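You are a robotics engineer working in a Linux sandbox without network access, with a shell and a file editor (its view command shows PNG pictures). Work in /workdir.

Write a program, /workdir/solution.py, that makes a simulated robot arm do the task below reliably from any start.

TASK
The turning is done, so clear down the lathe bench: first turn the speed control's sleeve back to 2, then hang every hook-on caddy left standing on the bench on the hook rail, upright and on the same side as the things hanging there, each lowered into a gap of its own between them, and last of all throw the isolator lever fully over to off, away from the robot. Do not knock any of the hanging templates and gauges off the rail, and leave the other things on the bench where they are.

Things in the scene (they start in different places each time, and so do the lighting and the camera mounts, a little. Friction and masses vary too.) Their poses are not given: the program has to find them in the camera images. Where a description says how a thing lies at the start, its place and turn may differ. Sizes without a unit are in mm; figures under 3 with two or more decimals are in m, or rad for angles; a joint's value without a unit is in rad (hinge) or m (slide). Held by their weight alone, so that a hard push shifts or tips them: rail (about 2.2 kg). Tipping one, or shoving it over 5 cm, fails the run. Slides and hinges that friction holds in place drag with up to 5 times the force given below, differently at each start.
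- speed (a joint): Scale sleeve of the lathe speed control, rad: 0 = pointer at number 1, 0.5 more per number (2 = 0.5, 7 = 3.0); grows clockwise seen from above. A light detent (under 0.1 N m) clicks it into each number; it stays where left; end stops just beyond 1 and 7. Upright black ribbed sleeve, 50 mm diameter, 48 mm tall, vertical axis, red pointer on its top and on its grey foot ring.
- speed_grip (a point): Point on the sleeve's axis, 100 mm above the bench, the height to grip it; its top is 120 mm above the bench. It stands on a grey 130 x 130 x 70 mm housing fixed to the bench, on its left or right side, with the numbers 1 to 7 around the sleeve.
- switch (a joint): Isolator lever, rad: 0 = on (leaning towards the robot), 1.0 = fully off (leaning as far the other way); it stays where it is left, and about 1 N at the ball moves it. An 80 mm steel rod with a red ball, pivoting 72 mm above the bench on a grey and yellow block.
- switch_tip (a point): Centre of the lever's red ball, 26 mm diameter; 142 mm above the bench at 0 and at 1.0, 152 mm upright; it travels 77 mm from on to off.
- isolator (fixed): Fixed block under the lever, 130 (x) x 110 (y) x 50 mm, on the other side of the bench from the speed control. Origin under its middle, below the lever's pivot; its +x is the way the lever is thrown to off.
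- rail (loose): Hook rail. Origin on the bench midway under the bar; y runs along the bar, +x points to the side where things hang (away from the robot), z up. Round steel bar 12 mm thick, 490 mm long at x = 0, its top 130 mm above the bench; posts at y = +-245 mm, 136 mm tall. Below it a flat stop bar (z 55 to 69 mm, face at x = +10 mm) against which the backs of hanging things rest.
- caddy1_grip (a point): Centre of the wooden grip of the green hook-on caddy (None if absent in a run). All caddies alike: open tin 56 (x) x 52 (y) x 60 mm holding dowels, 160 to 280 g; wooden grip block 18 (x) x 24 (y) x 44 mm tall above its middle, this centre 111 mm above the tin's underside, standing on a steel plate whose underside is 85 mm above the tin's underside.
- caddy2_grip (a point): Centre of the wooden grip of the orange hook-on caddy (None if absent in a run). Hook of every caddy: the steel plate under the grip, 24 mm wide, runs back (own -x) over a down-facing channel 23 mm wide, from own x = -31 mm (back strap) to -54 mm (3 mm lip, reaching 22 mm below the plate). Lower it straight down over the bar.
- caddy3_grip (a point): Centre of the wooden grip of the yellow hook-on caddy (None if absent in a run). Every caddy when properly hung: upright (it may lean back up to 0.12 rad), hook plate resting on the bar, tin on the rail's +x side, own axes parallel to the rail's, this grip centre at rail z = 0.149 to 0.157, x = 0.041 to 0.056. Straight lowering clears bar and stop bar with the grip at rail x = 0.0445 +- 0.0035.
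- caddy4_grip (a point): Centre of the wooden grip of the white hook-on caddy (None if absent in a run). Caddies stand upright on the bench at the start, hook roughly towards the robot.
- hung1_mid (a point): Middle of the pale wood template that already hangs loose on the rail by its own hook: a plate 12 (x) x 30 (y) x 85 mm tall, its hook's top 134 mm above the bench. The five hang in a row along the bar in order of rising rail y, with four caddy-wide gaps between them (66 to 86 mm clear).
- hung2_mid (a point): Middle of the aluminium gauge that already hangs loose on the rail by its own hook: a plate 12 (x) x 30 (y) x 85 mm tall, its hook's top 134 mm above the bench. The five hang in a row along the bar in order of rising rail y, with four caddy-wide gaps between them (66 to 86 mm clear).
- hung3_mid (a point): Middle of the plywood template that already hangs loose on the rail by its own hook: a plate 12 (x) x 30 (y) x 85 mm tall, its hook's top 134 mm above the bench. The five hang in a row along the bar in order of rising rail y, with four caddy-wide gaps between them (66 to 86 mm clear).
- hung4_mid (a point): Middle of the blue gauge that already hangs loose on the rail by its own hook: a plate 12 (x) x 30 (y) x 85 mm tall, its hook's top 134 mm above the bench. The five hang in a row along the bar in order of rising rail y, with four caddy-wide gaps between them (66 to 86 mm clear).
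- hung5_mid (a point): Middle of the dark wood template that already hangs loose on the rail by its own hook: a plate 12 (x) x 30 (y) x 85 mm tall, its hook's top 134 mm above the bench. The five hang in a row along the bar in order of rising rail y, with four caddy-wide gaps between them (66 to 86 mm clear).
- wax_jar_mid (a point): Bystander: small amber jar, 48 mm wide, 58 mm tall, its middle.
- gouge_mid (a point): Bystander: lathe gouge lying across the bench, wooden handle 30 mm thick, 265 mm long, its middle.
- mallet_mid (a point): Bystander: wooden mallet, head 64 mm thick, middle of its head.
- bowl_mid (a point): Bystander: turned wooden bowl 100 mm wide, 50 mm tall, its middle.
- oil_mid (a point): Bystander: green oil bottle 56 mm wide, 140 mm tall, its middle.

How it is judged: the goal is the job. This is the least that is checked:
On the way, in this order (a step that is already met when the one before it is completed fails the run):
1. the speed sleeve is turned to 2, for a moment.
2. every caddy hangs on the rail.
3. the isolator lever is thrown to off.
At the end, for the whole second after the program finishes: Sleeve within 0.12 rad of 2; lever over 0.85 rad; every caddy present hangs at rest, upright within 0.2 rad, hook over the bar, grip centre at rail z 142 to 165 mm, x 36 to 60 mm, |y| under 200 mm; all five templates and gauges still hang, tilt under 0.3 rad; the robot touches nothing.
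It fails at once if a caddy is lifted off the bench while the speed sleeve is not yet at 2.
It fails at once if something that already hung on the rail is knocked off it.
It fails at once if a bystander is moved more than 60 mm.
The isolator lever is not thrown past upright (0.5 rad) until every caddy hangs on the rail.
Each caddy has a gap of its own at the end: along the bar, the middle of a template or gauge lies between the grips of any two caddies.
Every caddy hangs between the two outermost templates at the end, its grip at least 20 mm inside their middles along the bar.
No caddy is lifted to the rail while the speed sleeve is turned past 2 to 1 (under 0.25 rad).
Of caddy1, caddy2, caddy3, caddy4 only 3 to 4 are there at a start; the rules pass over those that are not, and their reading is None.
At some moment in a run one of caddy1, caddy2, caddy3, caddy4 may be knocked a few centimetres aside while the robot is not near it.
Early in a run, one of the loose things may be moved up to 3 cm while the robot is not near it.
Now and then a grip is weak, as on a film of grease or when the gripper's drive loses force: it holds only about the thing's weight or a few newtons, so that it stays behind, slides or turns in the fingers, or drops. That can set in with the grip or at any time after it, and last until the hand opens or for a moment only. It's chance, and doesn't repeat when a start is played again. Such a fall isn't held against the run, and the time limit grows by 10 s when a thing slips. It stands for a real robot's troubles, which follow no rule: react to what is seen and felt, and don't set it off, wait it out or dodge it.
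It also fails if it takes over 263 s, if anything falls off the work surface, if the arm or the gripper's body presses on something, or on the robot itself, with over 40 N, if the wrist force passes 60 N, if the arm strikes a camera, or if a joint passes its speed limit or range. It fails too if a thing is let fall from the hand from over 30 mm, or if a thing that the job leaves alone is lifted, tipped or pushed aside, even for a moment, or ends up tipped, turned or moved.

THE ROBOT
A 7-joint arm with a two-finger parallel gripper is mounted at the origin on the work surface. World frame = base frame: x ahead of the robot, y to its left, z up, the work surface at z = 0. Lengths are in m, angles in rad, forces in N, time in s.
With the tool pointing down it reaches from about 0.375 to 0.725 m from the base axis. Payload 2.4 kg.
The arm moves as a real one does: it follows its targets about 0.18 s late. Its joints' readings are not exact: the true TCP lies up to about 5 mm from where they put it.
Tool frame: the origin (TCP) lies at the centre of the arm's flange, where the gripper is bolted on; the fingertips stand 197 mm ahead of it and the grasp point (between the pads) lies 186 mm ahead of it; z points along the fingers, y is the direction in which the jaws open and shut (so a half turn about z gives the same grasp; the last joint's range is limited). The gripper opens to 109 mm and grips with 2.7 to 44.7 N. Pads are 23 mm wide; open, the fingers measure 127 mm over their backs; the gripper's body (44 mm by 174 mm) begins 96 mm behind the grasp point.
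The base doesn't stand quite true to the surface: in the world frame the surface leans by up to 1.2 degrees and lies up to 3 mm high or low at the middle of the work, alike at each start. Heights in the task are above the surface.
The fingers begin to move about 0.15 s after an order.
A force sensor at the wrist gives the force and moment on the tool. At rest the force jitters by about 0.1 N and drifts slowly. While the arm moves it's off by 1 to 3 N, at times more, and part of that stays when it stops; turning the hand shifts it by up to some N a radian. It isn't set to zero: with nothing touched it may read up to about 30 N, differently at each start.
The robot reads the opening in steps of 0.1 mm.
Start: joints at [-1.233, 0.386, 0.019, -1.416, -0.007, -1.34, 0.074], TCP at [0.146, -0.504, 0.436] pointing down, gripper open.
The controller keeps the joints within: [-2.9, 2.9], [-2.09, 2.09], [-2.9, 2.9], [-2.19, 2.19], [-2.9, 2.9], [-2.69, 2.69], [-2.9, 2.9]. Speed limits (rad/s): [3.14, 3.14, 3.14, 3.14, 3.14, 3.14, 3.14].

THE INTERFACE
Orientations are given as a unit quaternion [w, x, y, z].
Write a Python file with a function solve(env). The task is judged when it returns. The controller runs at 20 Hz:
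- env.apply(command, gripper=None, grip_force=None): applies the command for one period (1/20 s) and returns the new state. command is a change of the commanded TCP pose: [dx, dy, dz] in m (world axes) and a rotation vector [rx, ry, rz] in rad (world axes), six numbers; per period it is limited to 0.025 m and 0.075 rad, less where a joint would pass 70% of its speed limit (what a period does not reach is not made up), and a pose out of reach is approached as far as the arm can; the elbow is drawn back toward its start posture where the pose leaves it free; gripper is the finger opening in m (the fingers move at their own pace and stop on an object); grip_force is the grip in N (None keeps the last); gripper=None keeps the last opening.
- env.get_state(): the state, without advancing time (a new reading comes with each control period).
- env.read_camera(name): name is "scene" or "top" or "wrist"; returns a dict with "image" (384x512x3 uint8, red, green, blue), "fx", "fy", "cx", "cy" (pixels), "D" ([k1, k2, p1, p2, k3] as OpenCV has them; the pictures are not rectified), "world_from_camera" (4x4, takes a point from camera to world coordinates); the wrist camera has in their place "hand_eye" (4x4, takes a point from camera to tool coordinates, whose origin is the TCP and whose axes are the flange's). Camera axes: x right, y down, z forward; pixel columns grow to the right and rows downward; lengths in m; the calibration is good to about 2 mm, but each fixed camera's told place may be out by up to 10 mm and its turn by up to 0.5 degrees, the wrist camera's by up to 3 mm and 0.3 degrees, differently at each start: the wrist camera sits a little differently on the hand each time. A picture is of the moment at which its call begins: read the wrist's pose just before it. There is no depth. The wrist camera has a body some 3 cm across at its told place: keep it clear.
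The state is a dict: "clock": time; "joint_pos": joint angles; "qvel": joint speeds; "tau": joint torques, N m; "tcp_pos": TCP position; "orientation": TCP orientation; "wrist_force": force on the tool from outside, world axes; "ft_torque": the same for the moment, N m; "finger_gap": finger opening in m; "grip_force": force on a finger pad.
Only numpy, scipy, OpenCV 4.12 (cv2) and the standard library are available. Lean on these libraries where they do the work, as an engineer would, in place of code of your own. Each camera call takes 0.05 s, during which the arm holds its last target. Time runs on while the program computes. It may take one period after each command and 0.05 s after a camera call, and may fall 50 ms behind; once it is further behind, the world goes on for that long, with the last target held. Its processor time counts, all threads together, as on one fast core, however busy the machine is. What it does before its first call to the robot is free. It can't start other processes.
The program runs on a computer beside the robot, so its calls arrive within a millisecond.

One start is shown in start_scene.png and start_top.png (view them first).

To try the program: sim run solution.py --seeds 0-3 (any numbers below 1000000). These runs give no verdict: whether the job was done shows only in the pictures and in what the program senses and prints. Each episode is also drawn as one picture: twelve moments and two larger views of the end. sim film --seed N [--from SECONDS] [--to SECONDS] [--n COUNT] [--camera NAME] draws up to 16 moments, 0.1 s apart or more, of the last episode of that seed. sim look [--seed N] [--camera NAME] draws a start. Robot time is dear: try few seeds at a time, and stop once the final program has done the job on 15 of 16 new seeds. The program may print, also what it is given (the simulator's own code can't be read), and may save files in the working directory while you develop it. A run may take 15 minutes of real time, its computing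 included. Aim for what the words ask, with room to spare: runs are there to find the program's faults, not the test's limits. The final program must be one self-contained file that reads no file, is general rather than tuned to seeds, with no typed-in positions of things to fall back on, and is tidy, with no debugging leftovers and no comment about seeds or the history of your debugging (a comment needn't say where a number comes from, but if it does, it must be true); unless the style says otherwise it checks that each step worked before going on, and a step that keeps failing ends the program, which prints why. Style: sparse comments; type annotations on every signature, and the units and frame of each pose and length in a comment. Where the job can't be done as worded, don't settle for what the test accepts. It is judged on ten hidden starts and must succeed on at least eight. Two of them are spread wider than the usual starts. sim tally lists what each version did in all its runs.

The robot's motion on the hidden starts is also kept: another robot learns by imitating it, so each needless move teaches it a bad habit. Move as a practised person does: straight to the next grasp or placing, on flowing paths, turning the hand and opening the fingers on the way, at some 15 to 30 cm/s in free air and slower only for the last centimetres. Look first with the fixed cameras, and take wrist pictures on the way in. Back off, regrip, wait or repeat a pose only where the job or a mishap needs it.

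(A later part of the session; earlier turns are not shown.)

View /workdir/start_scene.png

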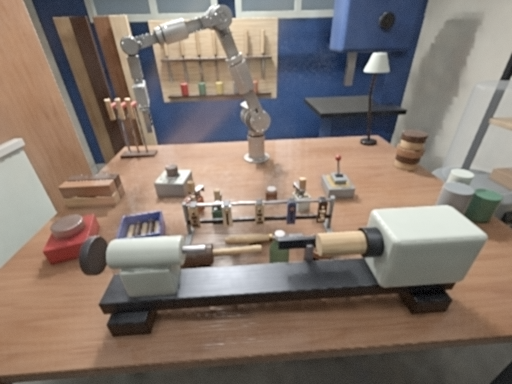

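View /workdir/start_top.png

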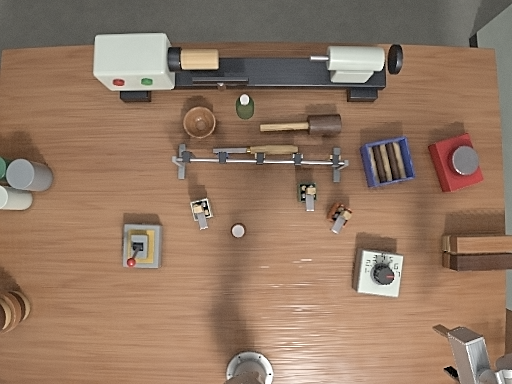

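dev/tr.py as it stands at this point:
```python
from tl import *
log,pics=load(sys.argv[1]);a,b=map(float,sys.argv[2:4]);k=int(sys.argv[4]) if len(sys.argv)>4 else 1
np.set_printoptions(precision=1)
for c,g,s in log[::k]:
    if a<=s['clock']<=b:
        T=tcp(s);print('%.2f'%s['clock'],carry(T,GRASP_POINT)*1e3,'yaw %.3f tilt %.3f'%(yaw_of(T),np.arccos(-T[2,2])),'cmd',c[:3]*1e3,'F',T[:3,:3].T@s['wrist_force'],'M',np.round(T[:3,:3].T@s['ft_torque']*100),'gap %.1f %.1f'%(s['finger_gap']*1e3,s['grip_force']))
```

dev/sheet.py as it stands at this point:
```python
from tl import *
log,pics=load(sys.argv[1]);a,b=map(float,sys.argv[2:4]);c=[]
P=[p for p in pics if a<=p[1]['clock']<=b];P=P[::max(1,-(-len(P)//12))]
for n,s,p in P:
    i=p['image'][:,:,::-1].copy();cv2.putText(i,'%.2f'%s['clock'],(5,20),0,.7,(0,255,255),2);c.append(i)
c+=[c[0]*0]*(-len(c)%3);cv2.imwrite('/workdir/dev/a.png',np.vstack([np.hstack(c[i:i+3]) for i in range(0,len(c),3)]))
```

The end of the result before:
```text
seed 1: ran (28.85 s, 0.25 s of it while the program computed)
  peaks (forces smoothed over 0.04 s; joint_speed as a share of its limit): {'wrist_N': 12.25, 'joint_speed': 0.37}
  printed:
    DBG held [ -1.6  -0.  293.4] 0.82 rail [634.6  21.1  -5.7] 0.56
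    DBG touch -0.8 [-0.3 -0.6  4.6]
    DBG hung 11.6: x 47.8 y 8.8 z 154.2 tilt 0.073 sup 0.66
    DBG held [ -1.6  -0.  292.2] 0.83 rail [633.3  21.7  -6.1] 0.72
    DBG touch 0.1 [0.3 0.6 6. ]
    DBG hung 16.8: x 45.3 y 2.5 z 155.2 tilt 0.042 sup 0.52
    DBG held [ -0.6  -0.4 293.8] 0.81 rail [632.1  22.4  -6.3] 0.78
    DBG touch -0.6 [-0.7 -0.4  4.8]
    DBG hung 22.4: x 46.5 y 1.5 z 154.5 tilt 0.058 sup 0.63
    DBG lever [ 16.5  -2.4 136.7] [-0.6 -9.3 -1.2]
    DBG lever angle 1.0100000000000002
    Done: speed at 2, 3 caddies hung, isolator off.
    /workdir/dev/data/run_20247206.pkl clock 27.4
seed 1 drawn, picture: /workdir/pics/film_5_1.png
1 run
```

View /workdir/pics/film_5_1.png

```bash
cd /workdir/dev; python3 tr.py 7206 0 12.5; python3 sheet.py 7206 9.2 12
```

View /workdir/dev/a.png

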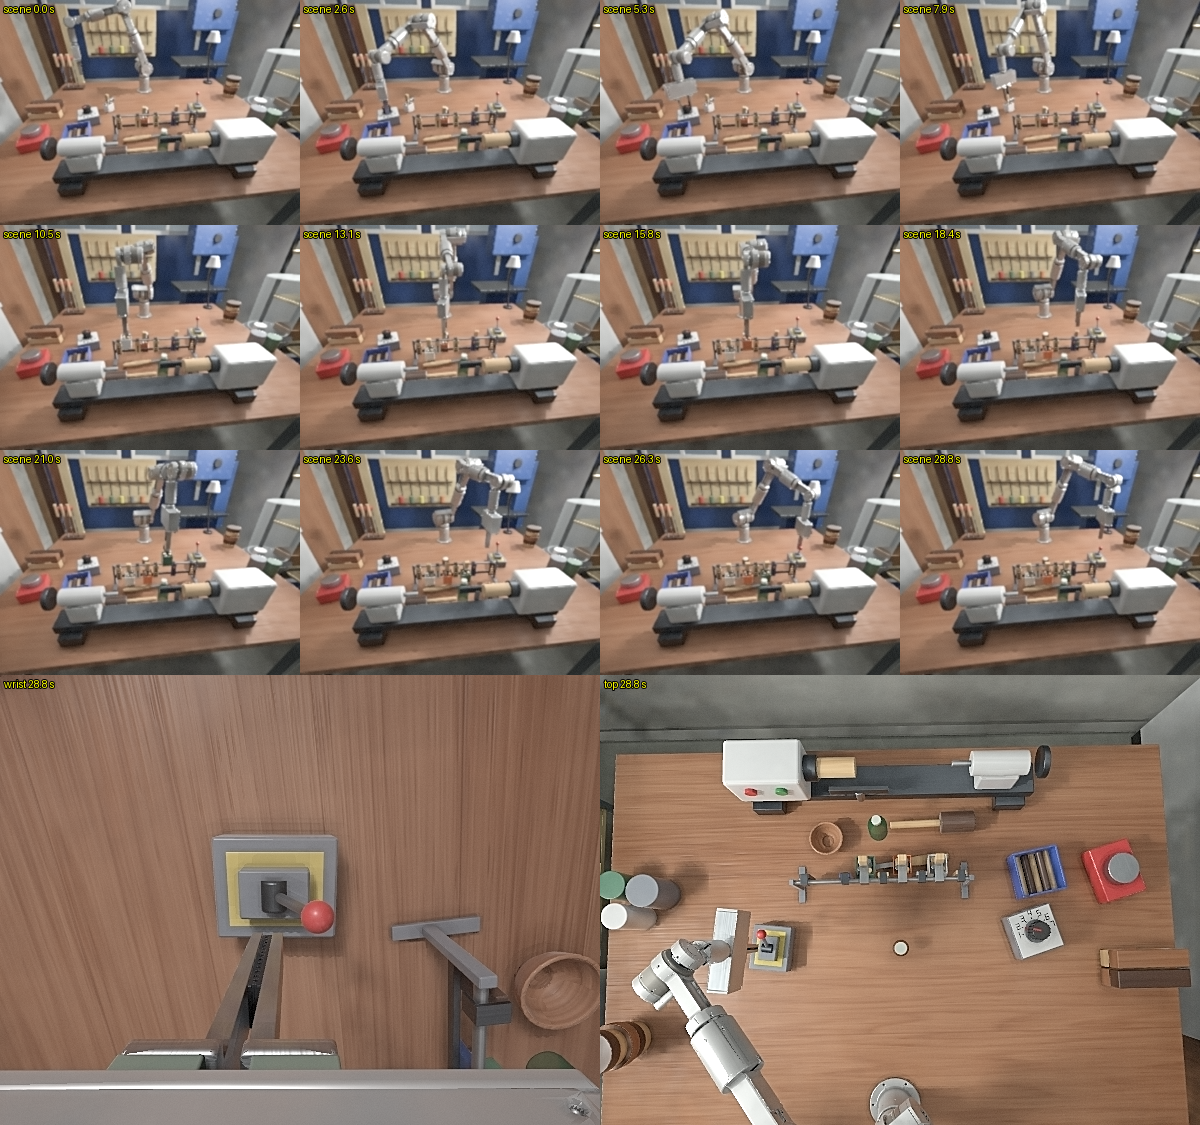

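```text
0.25 [ 147.3 -503.4  248.7] yaw -1.289 tilt 0.004 cmd [ 3.8  0.4 -3.7] F [11.2  1.4  5.3] M [ 2. -2. -3.] gap 108.9 0.0
0.35 [ 148.  -503.5  248.5] yaw -1.290 tilt 0.002 cmd [ 8.8  0.  -3.8] F [10.9  1.4  4.6] M [ 2. -3. -3.] gap 108.9 0.0
0.40 [ 149.2 -503.6  248.2] yaw -1.290 tilt 0.001 cmd [ 9.4  0.2 -2.7] F [11.2  1.8  4.4] M [-3. -2. -3.] gap 105.8 0.0
0.45 [ 152.3 -503.7  247. ] yaw -1.292 tilt 0.003 cmd [11.7  0.5 -2.9] F [10.6  2.3  4.5] M [-2. -4. -4.] gap 99.9 0.0
0.50 [ 157.5 -503.9  244.6] yaw -1.294 tilt 0.004 cmd [19.1  1.3 -4.3] F [10.1  1.7  4.1] M [-3. -3. -2.] gap 93.0 0.0
0.60 [ 175.2 -502.3  237.8] yaw -1.296 tilt 0.005 cmd [19.5  2.1 -4.1] F [10.8  1.9  5.3] M [-4. -3. -4.] gap 79.2 0.0
0.65 [ 188.1 -501.   235. ] yaw -1.288 tilt 0.003 cmd [13.5  1.6 -2.5] F [10.8  0.7  6.4] M [ 6. -3. -4.] gap 76.5 0.0
0.70 [ 200.2 -500.2  232.4] yaw -1.287 tilt 0.003 cmd [13.1  1.8 -2.5] F [11.2  0.9  6.3] M [ 4. -4. -3.] gap 75.5 0.0
0.75 [ 212.3 -499.4  229.7] yaw -1.289 tilt 0.003 cmd [19.4  3.6 -3.8] F [10.5  1.   7. ] M [ 2. -2. -2.] gap 75.1 0.0
0.85 [ 239.8 -496.   224.2] yaw -1.289 tilt 0.002 cmd [19.5  4.5 -3.7] F [11.3  1.9  5.9] M [ 5. -3. -3.] gap 75.0 0.0
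0.90 [ 253.1 -493.3  221.9] yaw -1.284 tilt 0.002 cmd [12.9  3.5 -2.5] F [10.6  1.2  4.9] M [ 3. -3. -3.] gap 75.0 0.0
0.95 [ 266.  -490.5  219.5] yaw -1.282 tilt 0.002 cmd [12.9  3.7 -2.5] F [11.   1.   5.1] M [ 3. -3. -3.] gap 75.0 0.0
1.00 [ 278.8 -487.9  217. ] yaw -1.284 tilt 0.003 cmd [19.1  6.1 -3.8] F [11.5  1.4  3.9] M [ 2. -2. -3.] gap 75.0 0.0
1.10 [ 303.9 -482.   211.7] yaw -1.288 tilt 0.003 cmd [20.3  3.5 -2.3] F [11.   2.4  5.5] M [ 3. -1. -3.] gap 75.0 0.0
1.15 [ 315.8 -478.   209.7] yaw -1.289 tilt 0.003 cmd [15.   0.6 -0. ] F [11.3  2.7  6.5] M [ 3. -3. -3.] gap 75.0 0.0
1.20 [ 328.5 -475.3  208. ] yaw -1.290 tilt 0.004 cmd [15.   1.6 -0.1] F [10.9  1.3  5.8] M [ 2. -3. -3.] gap 75.0 0.0
1.25 [ 342.2 -473.5  206.9] yaw -1.292 tilt 0.004 cmd [20.3  7.6 -0.1] F [11.   1.5  5. ] M [-0. -3. -2.] gap 75.0 0.0
1.35 [ 373.1 -468.6  205.2] yaw -1.293 tilt 0.003 cmd [19.1 10.1 -0.1] F [13.1  0.   5.2] M [16. 15. -2.] gap 75.0 0.0
1.40 [ 386.4 -463.8  204.8] yaw -1.291 tilt 0.002 cmd [12.3  7.2  0. ] F [10.8  0.3  5.5] M [ 3. -5. -3.] gap 75.0 0.0
1.45 [ 399.2 -459.   204.6] yaw -1.290 tilt 0.002 cmd [12.5  7.1  0.1] F [10.8 -0.5  5.7] M [ 4. -1. -3.] gap 75.0 0.0
1.50 [ 411.3 -453.8  204.5] yaw -1.291 tilt 0.003 cmd [18.4 11.3  0.1] F [11.4  1.6  5.6] M [ 2. -1. -3.] gap 75.0 0.0
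1.60 [ 438.2 -439.6  204.5] yaw -1.294 tilt 0.002 cmd [15.1 10.4  0.1] F [9.6 0.4 6.7] M [14.  0. -1.] gap 75.0 0.0
1.65 [ 450.7 -431.3  204.5] yaw -1.287 tilt 0.002 cmd [ 9.2  7.  -1.1] F [9.1 1.5 5.5] M [ 4. -5. -3.] gap 75.0 0.0
1.75 [ 472.1 -416.9  204.1] yaw -1.284 tilt 0.001 cmd [ 3.4  2.6 -7. ] F [10.2  0.7  5.5] M [10. -6. -3.] gap 75.0 0.0
1.80 [ 479.1 -412.   203.1] yaw -1.284 tilt 0.001 cmd [-0.3 -0.2 -7.8] F [10.1  0.7  3.5] M [11. -3. -2.] gap 75.0 0.0
1.85 [ 483.5 -408.7  200.5] yaw -1.285 tilt 0.002 cmd [-0.3 -0.3 -8.5] F [10.3  0.4  3.4] M [ 6. -6. -3.] gap 75.0 0.0
1.90 [ 487.1 -407.2  196.5] yaw -1.286 tilt 0.002 cmd [ -0.   -0.1 -12.6] F [10.6  0.3  3.4] M [ 6. -6. -3.] gap 75.0 0.0
2.00 [ 489.7 -406.6  182.5] yaw -1.288 tilt 0.004 cmd [ -0.6   0.  -13. ] F [10.8  1.1  5.8] M [ 3. -3. -3.] gap 75.0 0.0
2.05 [ 489.8 -406.6  175.6] yaw -1.289 tilt 0.004 cmd [-0.6  0.2 -8.8] F [10.7  1.2  4.4] M [ 3. -3. -4.] gap 75.0 0.0
2.10 [ 489.7 -406.9  167.7] yaw -1.289 tilt 0.005 cmd [-0.4  0.2 -8.9] F [10.8  1.1  4.9] M [ 3. -4. -3.] gap 75.0 0.0
2.15 [ 489.5 -407.   159.2] yaw -1.290 tilt 0.005 cmd [ -0.3   0.2 -13.1] F [9.8 0.7 5.3] M [ 3. -4. -2.] gap 75.0 0.0
2.25 [ 488.2 -407.2  141. ] yaw -1.291 tilt 0.004 cmd [ -0.4   0.2 -13.1] F [10.8 -0.2  6.2] M [ 4. -4. -2.] gap 75.0 0.0
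2.30 [ 487.2 -407.6  133.2] yaw -1.292 tilt 0.004 cmd [-0.2  0.3 -8.2] F [10.8  0.2  4.6] M [ 2. -3. -3.] gap 75.0 0.0
2.35 [ 486.3 -408.1  124.8] yaw -1.294 tilt 0.004 cmd [ 0.1  0.3 -6. ] F [10.7  0.9  4.6] M [ 3. -3. -4.] gap 75.0 0.0
2.40 [ 485.3 -408.5  116.4] yaw -1.295 tilt 0.005 cmd [ 0.3  0.4 -2.8] F [12.2  1.7  4.3] M [-4.  2. -3.] gap 75.0 0.0
2.45 [ 485.  -407.9  109. ] yaw -1.296 tilt 0.005 cmd [ 0.4  0.5 -0.5] F [11.7  1.5  5.4] M [ 2. -3. -4.] gap 75.0 0.0
2.50 [ 484.9 -407.2  103.3] yaw -1.295 tilt 0.005 cmd [ 0.4  0.2 -0.1] F [10.7  0.8  5.6] M [ 2. -3. -3.] gap 75.0 0.0
2.55 [ 485.2 -406.5   99.4] yaw -1.295 tilt 0.005 cmd [ 0.3  0.1 -0.2] F [10.8  1.2  5.9] M [ 3. -2. -4.] gap 75.0 0.0
2.60 [ 485.8 -406.1   97. ] yaw -1.294 tilt 0.004 cmd [ 0.2 -0.  -0.2] F [10.7  1.3  5.4] M [ 2. -3. -4.] gap 75.0 0.0
2.65 [ 486.4 -405.6   95.6] yaw -1.294 tilt 0.004 cmd [ 0.1 -0.1 -0.1] F [10.8  1.   4.8] M [ 3. -4. -3.] gap 75.0 0.0
2.70 [ 486.9 -405.3   94.7] yaw -1.293 tilt 0.004 cmd [-0.  -0.1  0. ] F [11.1  1.3  4.9] M [ 3. -3. -3.] gap 75.0 0.0
2.75 [ 487.3 -405.    94.1] yaw -1.293 tilt 0.004 cmd [-0.1 -0.1  0.2] F [11.1  1.1  5. ] M [ 3. -3. -4.] gap 71.8 0.0
2.80 [ 487.5 -404.9   93.8] yaw -1.293 tilt 0.004 cmd [-0.1 -0.1  0.2] F [10.9  1.3  5. ] M [ 3. -3. -3.] gap 65.9 0.0
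2.85 [ 487.6 -404.8   93.6] yaw -1.293 tilt 0.004 cmd [-0.1 -0.1  0.2] F [11.  1.  5.] M [ 3. -3. -3.] gap 59.1 0.0
2.90 [ 487.4 -404.7   93.5] yaw -1.293 tilt 0.004 cmd [-0.1 -0.1  0.2] F [10.7 -0.3  5.5] M [-44.  -1.  -3.] gap 51.9 2.8
2.95 [ 486.4 -405.1   93.4] yaw -1.294 tilt 0.006 cmd [-0.  -0.1  0.2] F [10.1  2.3  4.6] M [-13. -27.  -3.] gap 49.1 35.0
3.00 [ 486.4 -405.1   93.4] yaw -1.294 tilt 0.006 cmd [ 0.2 -0.   0.2] F [10.6  3.2  4.4] M [-35.  -9.  -0.] gap 49.1 35.0
3.10 [ 486.3 -405.1   93.4] yaw -1.294 tilt 0.005 cmd [ 0.1 -0.1  0.2] F [10.8  2.6  4. ] M [-26.  -4.   2.] gap 49.1 35.0
3.20 [ 486.3 -405.1   93.5] yaw -1.287 tilt 0.006 cmd [0. 0. 0.] F [11.5  2.2  5.7] M [-28.  11.  13.] gap 49.1 35.0
3.25 [ 486.3 -405.1   93.5] yaw -1.275 tilt 0.006 cmd [0. 0. 0.] F [11.1  2.5  5.6] M [-33.   6.  16.] gap 49.1 35.0
3.30 [ 486.3 -405.1   93.4] yaw -1.251 tilt 0.007 cmd [0. 0. 0.] F [9.9 3.8 3.4] M [-36. -19.  17.] gap 49.1 35.0
3.35 [ 486.2 -405.2   93.4] yaw -1.218 tilt 0.008 cmd [0. 0. 0.] F [8.4 5.2 0.4] M [-45. -57.  15.] gap 49.1 35.0
3.45 [ 486.  -405.3   93.4] yaw -1.131 tilt 0.009 cmd [0. 0. 0.] F [ 5.2  4.8 -2.8] M [-44. -98.  10.] gap 49.1 35.0
3.50 [ 485.9 -405.4   93.4] yaw -1.087 tilt 0.009 cmd [0. 0. 0.] F [ 4.7  5.  -2.1] M [ -41. -104.    8.] gap 49.1 35.0
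3.55 [ 485.7 -405.5   93.4] yaw -1.037 tilt 0.009 cmd [0. 0. 0.] F [ 4.   4.6 -2.1] M [ -34. -110.    7.] gap 49.1 35.0
3.60 [ 485.6 -405.5   93.4] yaw -0.981 tilt 0.009 cmd [0. 0. 0.] F [ 4.2  5.1 -1.7] M [ -35. -115.    7.] gap 49.1 35.0
3.70 [ 485.3 -405.7   93.4] yaw -0.869 tilt 0.010 cmd [0. 0. 0.] F [ 3.2  5.3 -2.2] M [ -26. -124.    5.] gap 49.1 35.0
3.75 [ 485.2 -405.8   93.4] yaw -0.820 tilt 0.010 cmd [0. 0. 0.] F [ 3.2  4.1 -3. ] M [ -25. -127.    4.] gap 49.1 35.0
3.80 [ 485.1 -405.9   93.4] yaw -0.770 tilt 0.010 cmd [0. 0. 0.] F [ 2.7  4.4 -3.2] M [ -24. -129.   21.] gap 49.1 35.0
3.85 [ 485.  -406.1   93.4] yaw -0.712 tilt 0.010 cmd [0. 0. 0.] F [ 1.7  4.4 -2.7] M [ -19. -133.   17.] gap 49.1 35.0
3.95 [ 484.8 -406.3   93.4] yaw -0.597 tilt 0.010 cmd [0. 0. 0.] F [ 0.3  5.4 -2. ] M [  -8. -138.   11.] gap 49.1 35.0
4.00 [ 484.7 -406.4   93.4] yaw -0.547 tilt 0.010 cmd [0. 0. 0.] F [ 0.   4.5 -2.9] M [  -4. -140.   11.] gap 49.1 35.0
4.05 [ 484.6 -406.6   93.4] yaw -0.493 tilt 0.010 cmd [0. 0. 0.] F [-0.2  3.8 -3.7] M [  -0. -140.   10.] gap 49.1 35.0
4.10 [ 484.5 -406.7   93.4] yaw -0.435 tilt 0.010 cmd [0. 0. 0.] F [-0.7  4.3 -3.2] M [   6. -141.    9.] gap 49.1 35.0
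4.20 [ 484.4 -407.1   93.4] yaw -0.321 tilt 0.010 cmd [0. 0. 0.] F [-0.9  4.3 -3.6] M [  15. -141.    7.] gap 49.1 35.0
4.25 [ 484.4 -407.2   93.4] yaw -0.276 tilt 0.010 cmd [0. 0. 0.] F [-1.   4.2 -3.1] M [  12. -138.   26.] gap 49.1 35.0
4.30 [ 484.3 -407.4   93.4] yaw -0.220 tilt 0.010 cmd [0. 0. 0.] F [-1.   3.1 -3.4] M [  18. -139.   18.] gap 49.1 35.0
4.35 [ 484.3 -407.5   93.4] yaw -0.162 tilt 0.010 cmd [0. 0. 0.] F [-1.5  3.1 -4. ] M [  26. -137.   17.] gap 49.1 35.0
4.45 [ 484.3 -407.9   93.5] yaw -0.048 tilt 0.010 cmd [0. 0. 0.] F [-2.4  2.6 -3.9] M [  43. -130.   11.] gap 49.1 35.0
4.50 [ 484.3 -408.    93.5] yaw 0.002 tilt 0.010 cmd [0. 0. 0.] F [-2.2  1.6 -4.1] M [  49. -128.   11.] gap 49.1 35.0
4.55 [ 484.3 -408.2   93.5] yaw 0.057 tilt 0.010 cmd [0. 0. 0.] F [-1.4  1.7 -4. ] M [  56. -125.    9.] gap 49.1 35.0
4.60 [ 484.3 -408.3   93.5] yaw 0.115 tilt 0.010 cmd [0. 0. 0.] F [-1.9  1.9 -3.9] M [  61. -119.    8.] gap 49.1 35.0
4.70 [ 484.4 -408.7   93.5] yaw 0.226 tilt 0.010 cmd [0. 0. 0.] F [-2.4  1.5 -2.4] M [  62. -110.   24.] gap 49.1 35.0
4.75 [ 484.4 -408.8   93.5] yaw 0.276 tilt 0.010 cmd [0. 0. 0.] F [-2.3  0.4 -3.4] M [  68. -105.   21.] gap 49.1 35.0
4.80 [ 484.5 -409.    93.5] yaw 0.331 tilt 0.010 cmd [0. 0. 0.] F [-2.8  0.3 -3.3] M [  67. -103.   15.] gap 49.1 35.0
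4.85 [ 484.6 -409.2   93.5] yaw 0.389 tilt 0.010 cmd [0. 0. 0.] F [-2.4  0.3 -3.1] M [ 66. -98.  12.] gap 49.1 35.0
4.95 [ 484.7 -409.5   93.5] yaw 0.503 tilt 0.010 cmd [0. 0. 0.] F [-3.9  0.2 -2.3] M [ 67. -90.   8.] gap 49.1 35.0
5.00 [ 484.8 -409.6   93.5] yaw 0.552 tilt 0.010 cmd [0. 0. 0.] F [-4.  -0.1 -3. ] M [ 66. -89.   7.] gap 49.1 35.0
5.05 [ 484.9 -409.7   93.5] yaw 0.596 tilt 0.009 cmd [0. 0. 0.] F [-3.9 -0.9 -2.3] M [ 66. -84.   6.] gap 49.1 35.0
5.10 [ 484.9 -409.8   93.5] yaw 0.631 tilt 0.009 cmd [0. 0. 0.] F [-2.9 -1.  -2. ] M [ 65. -81.   5.] gap 49.1 35.0
5.20 [ 485.  -409.9   93.5] yaw 0.676 tilt 0.009 cmd [0. 0. 0.] F [-2.8 -0.4 -2.1] M [ 52. -70.   2.] gap 49.1 35.0
5.25 [ 485.  -409.9   93.5] yaw 0.685 tilt 0.009 cmd [0. 0. 0.] F [-2.5 -0.  -2.9] M [ 40. -64.   5.] gap 49.1 35.0
5.30 [ 485.  -409.9   93.5] yaw 0.692 tilt 0.009 cmd [0. 0. 0.] F [-2.5  0.9 -3.5] M [ 29. -61.   6.] gap 49.1 35.0
5.40 [ 485.  -409.9   93.5] yaw 0.698 tilt 0.009 cmd [0. 0. 0.] F [-2.5  1.1 -2.8] M [ 25. -59.   7.] gap 49.1 35.0
5.45 [ 486.8 -407.7   92.5] yaw 0.701 tilt 0.002 cmd [0. 0. 0.] F [2.  1.1 7.5] M [7. 9. 2.] gap 52.4 0.0
5.50 [ 487.9 -406.4   92.8] yaw 0.706 tilt 0.003 cmd [0. 0. 0.] F [-0.   1.7  4. ] M [ 2. -8. -4.] gap 58.2 0.0
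5.60 [ 489.2 -404.    92.5] yaw 0.708 tilt 0.002 cmd [0.  0.  1.9] F [0.3 1.  5.5] M [ 2. -8.  2.] gap 68.2 0.0
5.65 [ 489.6 -403.3   92.7] yaw 0.710 tilt 0.001 cmd [-0.6 -0.4  4.7] F [0.2 1.3 5.5] M [ 2. -8.  3.] gap 69.4 0.0
5.70 [ 489.8 -402.8   93.4] yaw 0.710 tilt 0.001 cmd [-0.5 -0.5  7.6] F [0.1 1.4 6. ] M [ 1. -6.  2.] gap 69.8 0.0
5.75 [ 489.6 -402.9   95.8] yaw 0.710 tilt 0.001 cmd [-0.4 -0.5 10.5] F [1.1 0.7 6.2] M [ 2. -7.  3.] gap 69.9 0.0
5.80 [ 489.  -403.8  100.7] yaw 0.709 tilt 0.001 cmd [-0.3 -0.4 12.6] F [0.5 1.6 6.2] M [ 2. -8.  2.] gap 70.0 0.0
5.85 [ 488.2 -404.9  108. ] yaw 0.707 tilt 0.001 cmd [-0.2 -0.1 13.4] F [0.2 1.3 6. ] M [ 2. -8.  2.] gap 70.0 0.0
5.90 [ 487.3 -406.3  117.4] yaw 0.706 tilt 0.001 cmd [-0.6  0.6 20.1] F [0.1 0.5 6. ] M [ 2. -7.  3.] gap 70.0 0.0
6.00 [ 485.2 -409.4  141.4] yaw 0.701 tilt 0.003 cmd [-3.9  3.6 18.6] F [-2.7  2.2  3.6] M [ -3. -19.   3.] gap 70.0 0.0
6.05 [ 485.2 -409.1  152.5] yaw 0.701 tilt 0.005 cmd [-5.1  5.5  9.7] F [-0.1  2.7  4.5] M [  2. -10.   2.] gap 66.8 0.0
6.10 [ 483.7 -407.3  164.1] yaw 0.704 tilt 0.005 cmd [-7.6  7.1  7.2] F [0.4 1.3 4.9] M [-1. -8.  2.] gap 60.9 0.0
6.15 [ 480.6 -404.3  175.4] yaw 0.708 tilt 0.006 cmd [-14.5  12.5   5.1] F [0.7 1.8 5.8] M [-1. -9.  1.] gap 54.1 0.0
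6.25 [ 468.9 -393.3  194.7] yaw 0.721 tilt 0.007 cmd [-14.8  12.7   0.9] F [0.9 0.6 2.7] M [ 2. -8.  2.] gap 48.8 0.0
6.30 [ 462.6 -387.2  200. ] yaw 0.730 tilt 0.010 cmd [-9.8  8.4 -0.1] F [0.  2.  5.3] M [  2. -12.   2.] gap 48.2 0.0
6.35 [ 454.7 -379.3  203.4] yaw 0.741 tilt 0.010 cmd [-10.7   9.   -0.1] F [-0.2  0.8  5.5] M [ 3. -5.  2.] gap 48.1 0.0
6.40 [ 445.6 -371.   205.5] yaw 0.754 tilt 0.010 cmd [-16.1  13.2  -0.1] F [1.4 0.7 4.1] M [-1. -6.  2.] gap 48.0 0.0
6.50 [ 423.4 -352.4  207.8] yaw 0.780 tilt 0.004 cmd [-16.   13.   -0.3] F [-1.1 -1.2  5.3] M [ 29. -15.   2.] gap 48.0 0.0
6.55 [ 415.3 -345.2  208. ] yaw 0.793 tilt 0.009 cmd [-10.3   8.4  -0.6] F [0.7 0.  4.4] M [ 2. -7.  1.] gap 48.0 0.0
6.60 [ 405.1 -336.9  208. ] yaw 0.805 tilt 0.009 cmd [-9.9  7.9 -0.5] F [0.2 0.5 6.1] M [ 3. -4.  1.] gap 48.0 0.0
6.65 [ 393.6 -328.3  207.9] yaw 0.818 tilt 0.007 cmd [-10.5   8.6  -1.7] F [-1.1  1.5  5. ] M [ 1. -9.  1.] gap 48.0 0.0
6.75 [ 373.5 -311.9  207.1] yaw 0.842 tilt 0.005 cmd [-5.   4.1 -7.3] F [-0.1 -0.2  4.4] M [ 13. -10.   1.] gap 48.0 0.0
6.80 [ 366.9 -306.3  205.8] yaw 0.850 tilt 0.007 cmd [-1.   0.8 -8.1] F [-0.2 -0.7  6. ] M [ 6. -9.  1.] gap 48.0 0.0
6.85 [ 361.6 -301.6  202.5] yaw 0.857 tilt 0.007 cmd [-0.4  0.3 -8.8] F [ 0.  -0.5  5.2] M [ 9. -8.  1.] gap 48.0 0.0
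6.90 [ 358.1 -298.2  197.3] yaw 0.863 tilt 0.007 cmd [ -0.3   0.1 -12.8] F [-0.4  0.   5. ] M [ 7. -8.  1.] gap 48.0 0.0
7.00 [ 354.2 -294.1  183.7] yaw 0.869 tilt 0.009 cmd [ -0.4   0.  -12.6] F [-0.5 -0.   5.3] M [ 7. -7.  1.] gap 48.0 0.0
7.05 [ 353.5 -293.2  177. ] yaw 0.870 tilt 0.010 cmd [-0.2 -0.3 -8.7] F [0.2 0.9 5.1] M [ 4. -6.  1.] gap 48.0 0.0
7.10 [ 353.  -292.7  169.1] yaw 0.871 tilt 0.010 cmd [-0.  -0.4 -9.1] F [-0.2 -0.4  4.6] M [ 4. -7.  1.] gap 48.0 0.0
7.15 [ 352.5 -292.6  160.7] yaw 0.872 tilt 0.010 cmd [  0.   -0.4 -13.2] F [ 0.7 -0.9  4.7] M [ 4. -8.  1.] gap 48.0 0.0
7.25 [ 352.  -292.7  142.5] yaw 0.874 tilt 0.010 cmd [  0.   -0.3 -11.6] F [-0.8  0.   5.9] M [  8. -10.   2.] gap 48.0 0.0
7.30 [ 352.3 -293.2  134.7] yaw 0.872 tilt 0.011 cmd [ 0.1 -0.3 -4.6] F [-2.1  1.3  5.7] M [  1. -16.   1.] gap 48.0 0.0
7.35 [ 352.4 -293.5  127. ] yaw 0.870 tilt 0.012 cmd [-0.  -0.2 -2. ] F [-1.6  0.1  5.1] M [ 2. -9.  1.] gap 48.0 0.0
7.40 [ 352.1 -293.3  120.3] yaw 0.870 tilt 0.010 cmd [-0.  -0.1 -0.4] F [-0.8  0.8  5.6] M [ 2. -7.  2.] gap 48.0 0.0
7.45 [ 351.8 -293.4  115.3] yaw 0.870 tilt 0.009 cmd [ 0.  -0.2 -0.2] F [-0.1  0.6  4.8] M [ 2. -8.  1.] gap 48.0 0.0
7.50 [ 351.5 -293.6  111.7] yaw 0.871 tilt 0.009 cmd [ 0.1 -0.2 -0.2] F [-0.5  0.5  4.7] M [ 3. -9.  1.] gap 48.0 0.0
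7.55 [ 351.1 -293.9  109.2] yaw 0.872 tilt 0.008 cmd [ 0.2 -0.1 -0.1] F [-0.8  0.5  5.3] M [ 3. -8.  0.] gap 48.0 0.0
7.60 [ 350.8 -294.1  107.5] yaw 0.872 tilt 0.007 cmd [ 0.2 -0.1  0.1] F [-0.3  0.5  5.3] M [ 2. -9.  1.] gap 48.0 0.0
7.65 [ 350.7 -294.1  106.4] yaw 0.872 tilt 0.007 cmd [ 0.3 -0.   0.3] F [-0.6  0.8  5.1] M [ 2. -8.  1.] gap 48.0 0.0
7.70 [ 350.6 -293.9  105.6] yaw 0.873 tilt 0.006 cmd [ 0.2 -0.1  0.4] F [-0.5  0.9  5. ] M [ 1. -8.  1.] gap 44.8 0.0
7.75 [ 350.3 -293.6  105. ] yaw 0.873 tilt 0.004 cmd [ 0.2 -0.1  0.5] F [-0.8  0.9  4.6] M [ 3. -8.  1.] gap 38.9 0.0
7.80 [ 350.  -293.2  104.5] yaw 0.873 tilt 0.003 cmd [ 0.3 -0.2  0.5] F [-0.5  0.4  4.5] M [ 1. -9.  1.] gap 32.1 0.0
7.85 [ 350.1 -293.1  104.5] yaw 0.874 tilt 0.003 cmd [ 0.4 -0.3  0.6] F [-0.2  0.2  5.1] M [ 3. -9.  1.] gap 24.9 0.0
7.90 [ 351.6 -294.1  104.8] yaw 0.874 tilt 0.007 cmd [ 0.3 -0.2  0.5] F [-0.4  3.4  7.8] M [16. -9.  0.] gap 17.9 20.5
7.95 [ 351.6 -293.8  105. ] yaw 0.874 tilt 0.005 cmd [-0.1  0.   0.4] F [-0.1  0.8  7.4] M [ 2. -6.  1.] gap 17.9 35.0
8.00 [ 351.2 -293.6  105.4] yaw 0.874 tilt 0.003 cmd [ 0.  -0.1  1.4] F [-0.3  0.4  7.1] M [ 2. -8.  3.] gap 17.9 35.0
8.10 [ 351.  -293.7  106.6] yaw 0.874 tilt 0.001 cmd [ 0.2 -0.2  6.3] F [-0.5  0.4  7.2] M [  1. -10.   1.] gap 17.9 35.0
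8.15 [ 351.5 -294.   107.4] yaw 0.874 tilt 0.002 cmd [ 0.3 -0.2  8. ] F [-0.3  0.8  7.5] M [ 1. -8.  1.] gap 17.9 35.0
8.20 [ 351.9 -294.2  109.5] yaw 0.874 tilt 0.002 cmd [ 0.1 -0.1 10.3] F [0.5 0.1 9.1] M [ 1. -7.  1.] gap 17.9 35.0
8.25 [ 352.1 -294.4  114.4] yaw 0.874 tilt 0.002 cmd [-0.  -0.  16.7] F [-0.8 -0.2  8.7] M [ 1. -9.  1.] gap 17.9 35.0
8.35 [ 352.2 -294.8  130.9] yaw 0.874 tilt 0.001 cmd [-0.   0.  16.6] F [-0.8 -0.1  7. ] M [  1. -11.   1.] gap 17.9 35.0
8.40 [ 352.4 -294.9  139.5] yaw 0.873 tilt 0.001 cmd [ 0.7  0.1 16.5] F [0.  1.2 7.9] M [ 2. -8.  1.] gap 17.9 35.0
8.50 [ 352.7 -295.1  161. ] yaw 0.874 tilt 0.001 cmd [ 4.8  0.3 16.9] F [-0.3  0.7  7.1] M [  2. -10.   1.] gap 17.9 35.0
8.55 [ 353.1 -294.9  170.9] yaw 0.875 tilt 0.002 cmd [ 6.5  0.6 11.2] F [-0.3 -0.7  8. ] M [  8. -12.   0.] gap 17.9 35.0
8.60 [ 354.7 -295.   181.7] yaw 0.879 tilt 0.003 cmd [ 9.1  1.1 11.5] F [ 0.  -1.6  8.6] M [ 11. -11.   0.] gap 17.9 35.0
8.65 [ 357.8 -295.8  193. ] yaw 0.884 tilt 0.003 cmd [17.1  2.6 16.3] F [-0.7 -0.6  7.9] M [  6. -10.   2.] gap 17.9 35.0
8.75 [ 372.5 -295.7  216.8] yaw 0.912 tilt 0.002 cmd [18.4  3.8 11.8] F [-0.   0.9  6.7] M [ 1. -6.  1.] gap 17.9 35.0
8.80 [ 382.4 -294.2  227.4] yaw 0.932 tilt 0.006 cmd [12.3  3.4  4. ] F [-1.3  1.   7.1] M [  0. -18.   1.] gap 17.9 35.0
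8.85 [ 391.8 -292.1  236.7] yaw 0.955 tilt 0.004 cmd [12.3  3.6  1.5] F [-1.6  0.9  6.6] M [  1. -11.   0.] gap 17.9 35.0
8.90 [ 402.4 -289.7  244. ] yaw 0.979 tilt 0.003 cmd [18.7  5.6  0.1] F [-2.3 -0.9  8.3] M [  9. -15.   0.] gap 17.9 35.0
9.00 [ 428.8 -283.   252.3] yaw 1.033 tilt 0.007 cmd [18.8  6.3 -0.1] F [-1.7 -0.3  7.9] M [  2. -13.  -1.] gap 17.9 35.0
9.05 [ 441.6 -278.3  254.3] yaw 1.060 tilt 0.008 cmd [12.4  4.7 -0.1] F [0.  0.4 7.7] M [ 2. -0. -1.] gap 17.9 35.0
9.10 [ 453.  -273.6  255.4] yaw 1.087 tilt 0.005 cmd [12.3  4.7 -0.2] F [-1.6 -0.7  7.5] M [ 3. -9. -1.] gap 17.9 35.0
9.15 [ 464.6 -269.3  255.9] yaw 1.113 tilt 0.003 cmd [18.5  7.6 -0.3] F [-0.6 -1.6  6.6] M [11. -7. -0.] gap 17.9 35.0
9.25 [ 490.  -262.3  256.1] yaw 1.163 tilt 0.005 cmd [18.5  8.5 -0.3] F [-0.4 -0.5  7. ] M [  3. -13.  -2.] gap 17.9 35.0
9.30 [ 501.8 -257.8  256.2] yaw 1.187 tilt 0.006 cmd [12.4  6.7 -0.4] F [ 0.1 -1.   7.2] M [ 3. -9. -2.] gap 17.9 35.0
9.35 [ 512.4 -253.   256.2] yaw 1.212 tilt 0.002 cmd [12.4  7.1 -0.3] F [-2.7 -1.8  7.2] M [  3. -20.  -2.] gap 17.9 35.0
9.40 [ 524.7 -247.3  255.9] yaw 1.238 tilt 0.002 cmd [18.5 11.1 -0.3] F [-1.  -2.5  8.7] M [  2. -13.  -3.] gap 17.9 35.0
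9.50 [ 552.3 -233.3  255.2] yaw 1.294 tilt 0.005 cmd [18.1 11.7 -0.2] F [-0.9 -2.5  8.9] M [ 3. -7. -3.] gap 17.9 35.0
9.55 [ 564.6 -225.2  255.1] yaw 1.321 tilt 0.006 cmd [11.5  8.2 -0.1] F [ 0.5 -2.   6.8] M [ 3. -2. -3.] gap 17.9 35.0
9.60 [ 575.5 -217.7  255. ] yaw 1.347 tilt 0.002 cmd [11.5  8.4 -0.1] F [ 0.  -3.2  6.7] M [ 4. -6. -4.] gap 17.9 35.0
9.65 [ 586.8 -211.   254.8] yaw 1.371 tilt 0.001 cmd [17.3 13.2 -0.1] F [-1.3 -2.1  7.7] M [ 4. -3. -3.] gap 17.9 35.0
9.75 [ 612.6 -195.   254.4] yaw 1.424 tilt 0.005 cmd [18.1 13.7 -0.1] F [-0.3 -2.5  6.9] M [-2.  1. -6.] gap 17.9 35.0
9.80 [ 623.9 -185.5  254.5] yaw 1.450 tilt 0.005 cmd [10.8  8.9 -0. ] F [-1.1 -2.8  5.2] M [ 2.  2. -5.] gap 17.9 35.0
9.85 [ 634.2 -177.   254.6] yaw 1.475 tilt 0.001 cmd [ 8.2  7.4 -0.1] F [-0.8 -4.1  6.3] M [22. -4. -5.] gap 17.9 35.0
9.90 [ 645.6 -169.4  254.4] yaw 1.498 tilt 0.003 cmd [ 7.5  7.  -0.1] F [-1.7 -3.5  7.7] M [  4. -14.  -6.] gap 17.9 35.0
10.00 [ 666.  -152.   253.7] yaw 1.541 tilt 0.006 cmd [ 2.5  2.4 -0. ] F [-0.2 -1.9  7.7] M [-9. -9. -6.] gap 17.9 35.0
10.05 [ 672.4 -142.8  253.3] yaw 1.560 tilt 0.006 cmd [ 0.  -0.1 -1.3] F [ 0.3 -1.7  5.9] M [ 0. -6. -6.] gap 17.9 35.0
10.15 [ 679.3 -134.5  252.6] yaw 1.577 tilt 0.006 cmd [-0.3 -0.8 -7.1] F [-0.7 -3.5  6.6] M [  4. -10.  -6.] gap 17.9 35.0
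10.20 [ 680.6 -134.3  251.7] yaw 1.579 tilt 0.006 cmd [-0.4 -1.2 -6.7] F [-0.3 -3.   6. ] M [-4. -5. -6.] gap 17.9 35.0
10.25 [ 681.1 -134.9  249.7] yaw 1.579 tilt 0.005 cmd [-0.3 -0.8 -6.9] F [-0.3 -3.7  6.3] M [ 5. -5. -6.] gap 17.9 35.0
10.30 [ 681.4 -136.4  246.1] yaw 1.578 tilt 0.006 cmd [ -0.2  -0.5 -10.5] F [-1.4 -2.7  6.3] M [ 3. -9. -6.] gap 17.9 35.0
10.40 [ 681.1 -139.6  233.9] yaw 1.575 tilt 0.005 cmd [ -0.2   0.2 -10.6] F [-0.6 -3.4  8.1] M [ 4. -8. -6.] gap 17.9 35.0
10.45 [ 680.6 -141.3  228.1] yaw 1.573 tilt 0.005 cmd [-0.2  0.6 -7.1] F [-0.4 -3.8  5.9] M [ 4. -7. -6.] gap 17.9 35.0
10.50 [ 679.8 -143.4  221.6] yaw 1.570 tilt 0.005 cmd [-0.1  0.6 -7.4] F [-1.6 -3.2  7.3] M [  8. -27.  -6.] gap 17.9 35.0
10.55 [ 679.5 -143.9  214.7] yaw 1.568 tilt 0.005 cmd [  0.1   0.9 -10.8] F [-1.8 -4.   7.8] M [  7. -10.  -5.] gap 17.9 35.0
10.65 [ 679.5 -143.1  199.6] yaw 1.569 tilt 0.004 cmd [  0.    0.8 -10.6] F [-0.8 -3.6  8.4] M [ 4. -8. -6.] gap 17.9 35.0
10.70 [ 679.2 -143.   193.1] yaw 1.568 tilt 0.004 cmd [-0.   0.7 -7.1] F [-0.9 -4.4  6.5] M [10. -7. -5.] gap 17.9 35.0
10.75 [ 679.3 -143.   186.2] yaw 1.568 tilt 0.005 cmd [ 0.1  0.6 -7.2] F [-0.5 -3.8  7.9] M [  3. -12.  -7.] gap 17.9 35.0
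10.80 [ 679.2 -142.5  179. ] yaw 1.567 tilt 0.004 cmd [ 0.   0.6 -7.3] F [ 0.3 -4.7  7.7] M [ 5. -9. -6.] gap 17.9 35.0
10.90 [ 679.1 -141.1  165.1] yaw 1.567 tilt 0.004 cmd [ 0.1  0.3 -2.2] F [-0.3 -3.8  7.5] M [ 3. -8. -6.] gap 17.9 35.0
10.95 [ 679.1 -140.3  160.2] yaw 1.568 tilt 0.003 cmd [ 0.  -0.2 -0.9] F [-0.1 -3.7  7.2] M [ 7. -8. -6.] gap 17.9 35.0
11.00 [ 679.4 -139.4  156.5] yaw 1.569 tilt 0.003 cmd [ 0. -0. -1.] F [-1.4 -3.9  7.7] M [ 4. -9. -5.] gap 17.9 35.0
11.05 [ 679.7 -138.2  153.9] yaw 1.569 tilt 0.003 cmd [ 0.  0. -1.] F [-0.6 -4.4  7.2] M [ 5. -9. -6.] gap 17.9 35.0
11.10 [ 680.  -136.9  151.9] yaw 1.571 tilt 0.003 cmd [ 0.  0. -1.] F [-0.8 -4.2  7.3] M [  5. -10.  -6.] gap 17.9 35.0
11.15 [ 680.5 -135.4  150.4] yaw 1.573 tilt 0.004 cmd [ 0.  0. -1.] F [-0.9 -3.7  7.9] M [  5. -10.  -5.] gap 17.9 35.0
11.20 [ 680.9 -133.8  149. ] yaw 1.575 tilt 0.006 cmd [ 0.  0. -1.] F [-0.2 -3.9  7. ] M [ 5. -7. -7.] gap 17.9 35.0
11.25 [ 681.2 -132.9  147.7] yaw 1.576 tilt 0.006 cmd [ 0.  0. -1.] F [-0.7 -3.7  7.2] M [  2. -10.  -6.] gap 17.9 35.0
11.30 [ 681.2 -132.4  146.8] yaw 1.579 tilt 0.005 cmd [ 0.  0. -1.] F [-0.3 -3.8  2.6] M [24. -4. -7.] gap 17.9 35.0
11.35 [ 681.2 -132.4  146.7] yaw 1.578 tilt 0.005 cmd [0.  0.  2.2] F [-0.5 -4.1  0.4] M [49. -6. -5.] gap 17.9 35.0
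11.45 [ 681.2 -132.7  146.7] yaw 1.574 tilt 0.006 cmd [0. 0. 0.] F [-0.4 -4.  -1.5] M [50.  5. -3.] gap 17.9 35.1
11.50 [ 682.5 -132.7  145.8] yaw 1.574 tilt 0.010 cmd [0. 0. 0.] F [-0.8 -4.   5.9] M [ 1. -7. -6.] gap 21.0 0.2
11.55 [ 682.3 -132.9  145.1] yaw 1.574 tilt 0.009 cmd [0. 0. 0.] F [-0.7 -4.   5.5] M [ 1. -7. -7.] gap 27.0 0.3
11.65 [ 680.6 -133.8  144.5] yaw 1.574 tilt 0.004 cmd [0.  0.  2.3] F [-1.  -3.9  5.1] M [ 5. -8. -7.] gap 41.0 0.0
11.70 [ 679.2 -134.5  144.3] yaw 1.573 tilt 0.002 cmd [-0.2 -1.3  5.4] F [-0.8 -4.6  5.7] M [ 9. -8. -6.] gap 45.5 0.0
11.75 [ 678.6 -135.3  144.9] yaw 1.573 tilt 0.002 cmd [ 0.2 -0.8  8.3] F [-1.1 -3.8  5.7] M [  5. -13.  -6.] gap 47.1 0.0
11.80 [ 678.6 -135.5  147.2] yaw 1.573 tilt 0.003 cmd [ 0.3 -0.4 10.5] F [-0.4 -3.8  5.6] M [ 4. -8. -7.] gap 47.8 0.0
11.85 [ 678.8 -135.8  151. ] yaw 1.573 tilt 0.005 cmd [ 0.2 -0.3 11.1] F [-0.9 -4.4  5.1] M [ 5. -9. -6.] gap 47.9 0.0
11.90 [ 679.1 -136.2  157.3] yaw 1.573 tilt 0.005 cmd [-0.5  0.3 14.1] F [-0.1 -4.1  4.7] M [ 4. -9. -6.] gap 48.0 0.0
12.00 [ 680.  -137.5  175.4] yaw 1.572 tilt 0.003 cmd [-3.8  3.4  7.9] F [-1.9 -2.7  5. ] M [  3. -10.  -7.] gap 48.0 0.0
12.05 [ 680.6 -137.6  183.1] yaw 1.571 tilt 0.002 cmd [-5.4  5.   2.2] F [-1.3 -2.5  4.9] M [  0. -12.  -5.] gap 48.0 0.0
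12.10 [ 678.7 -136.   189.7] yaw 1.568 tilt 0.002 cmd [-7.9  7.1  1. ] F [-0.3 -2.5  6.6] M [  3. -13.  -6.] gap 48.0 0.0
12.15 [ 676.2 -133.3  195.9] yaw 1.563 tilt 0.004 cmd [-14.5  12.9   0.8] F [-1.2 -1.7  5. ] M [-14. -15.  -6.] gap 48.0 0.0
12.25 [ 662.9 -122.4  203.9] yaw 1.537 tilt 0.001 cmd [-19.3  12.5   0.4] F [-0.6 -3.8  4. ] M [  4. -13.  -5.] gap 48.0 0.0
12.30 [ 656.7 -114.9  205.5] yaw 1.525 tilt 0.005 cmd [-13.2   7.9  -0.3] F [-0.8 -2.2  4.5] M [ 1. -9. -6.] gap 48.0 0.0
12.35 [ 646.8 -107.1  206.4] yaw 1.511 tilt 0.005 cmd [-11.8   8.1  -0.3] F [-1.  -2.4  5.9] M [ 4. -8. -6.] gap 48.0 0.0
12.40 [635.8 -99.  207.4] yaw 1.492 tilt 0.005 cmd [-16.5  11.8  -0.3] F [-1.6 -2.5  3.7] M [ 2. -8. -5.] gap 48.0 0.0
12.50 [610.5 -81.7 208.5] yaw 1.451 tilt 0.000 cmd [-12.4  11.7  -0.4] F [-1.1 -7.2  3. ] M [ 31. -11.  -4.] gap 48.0 0.0
```

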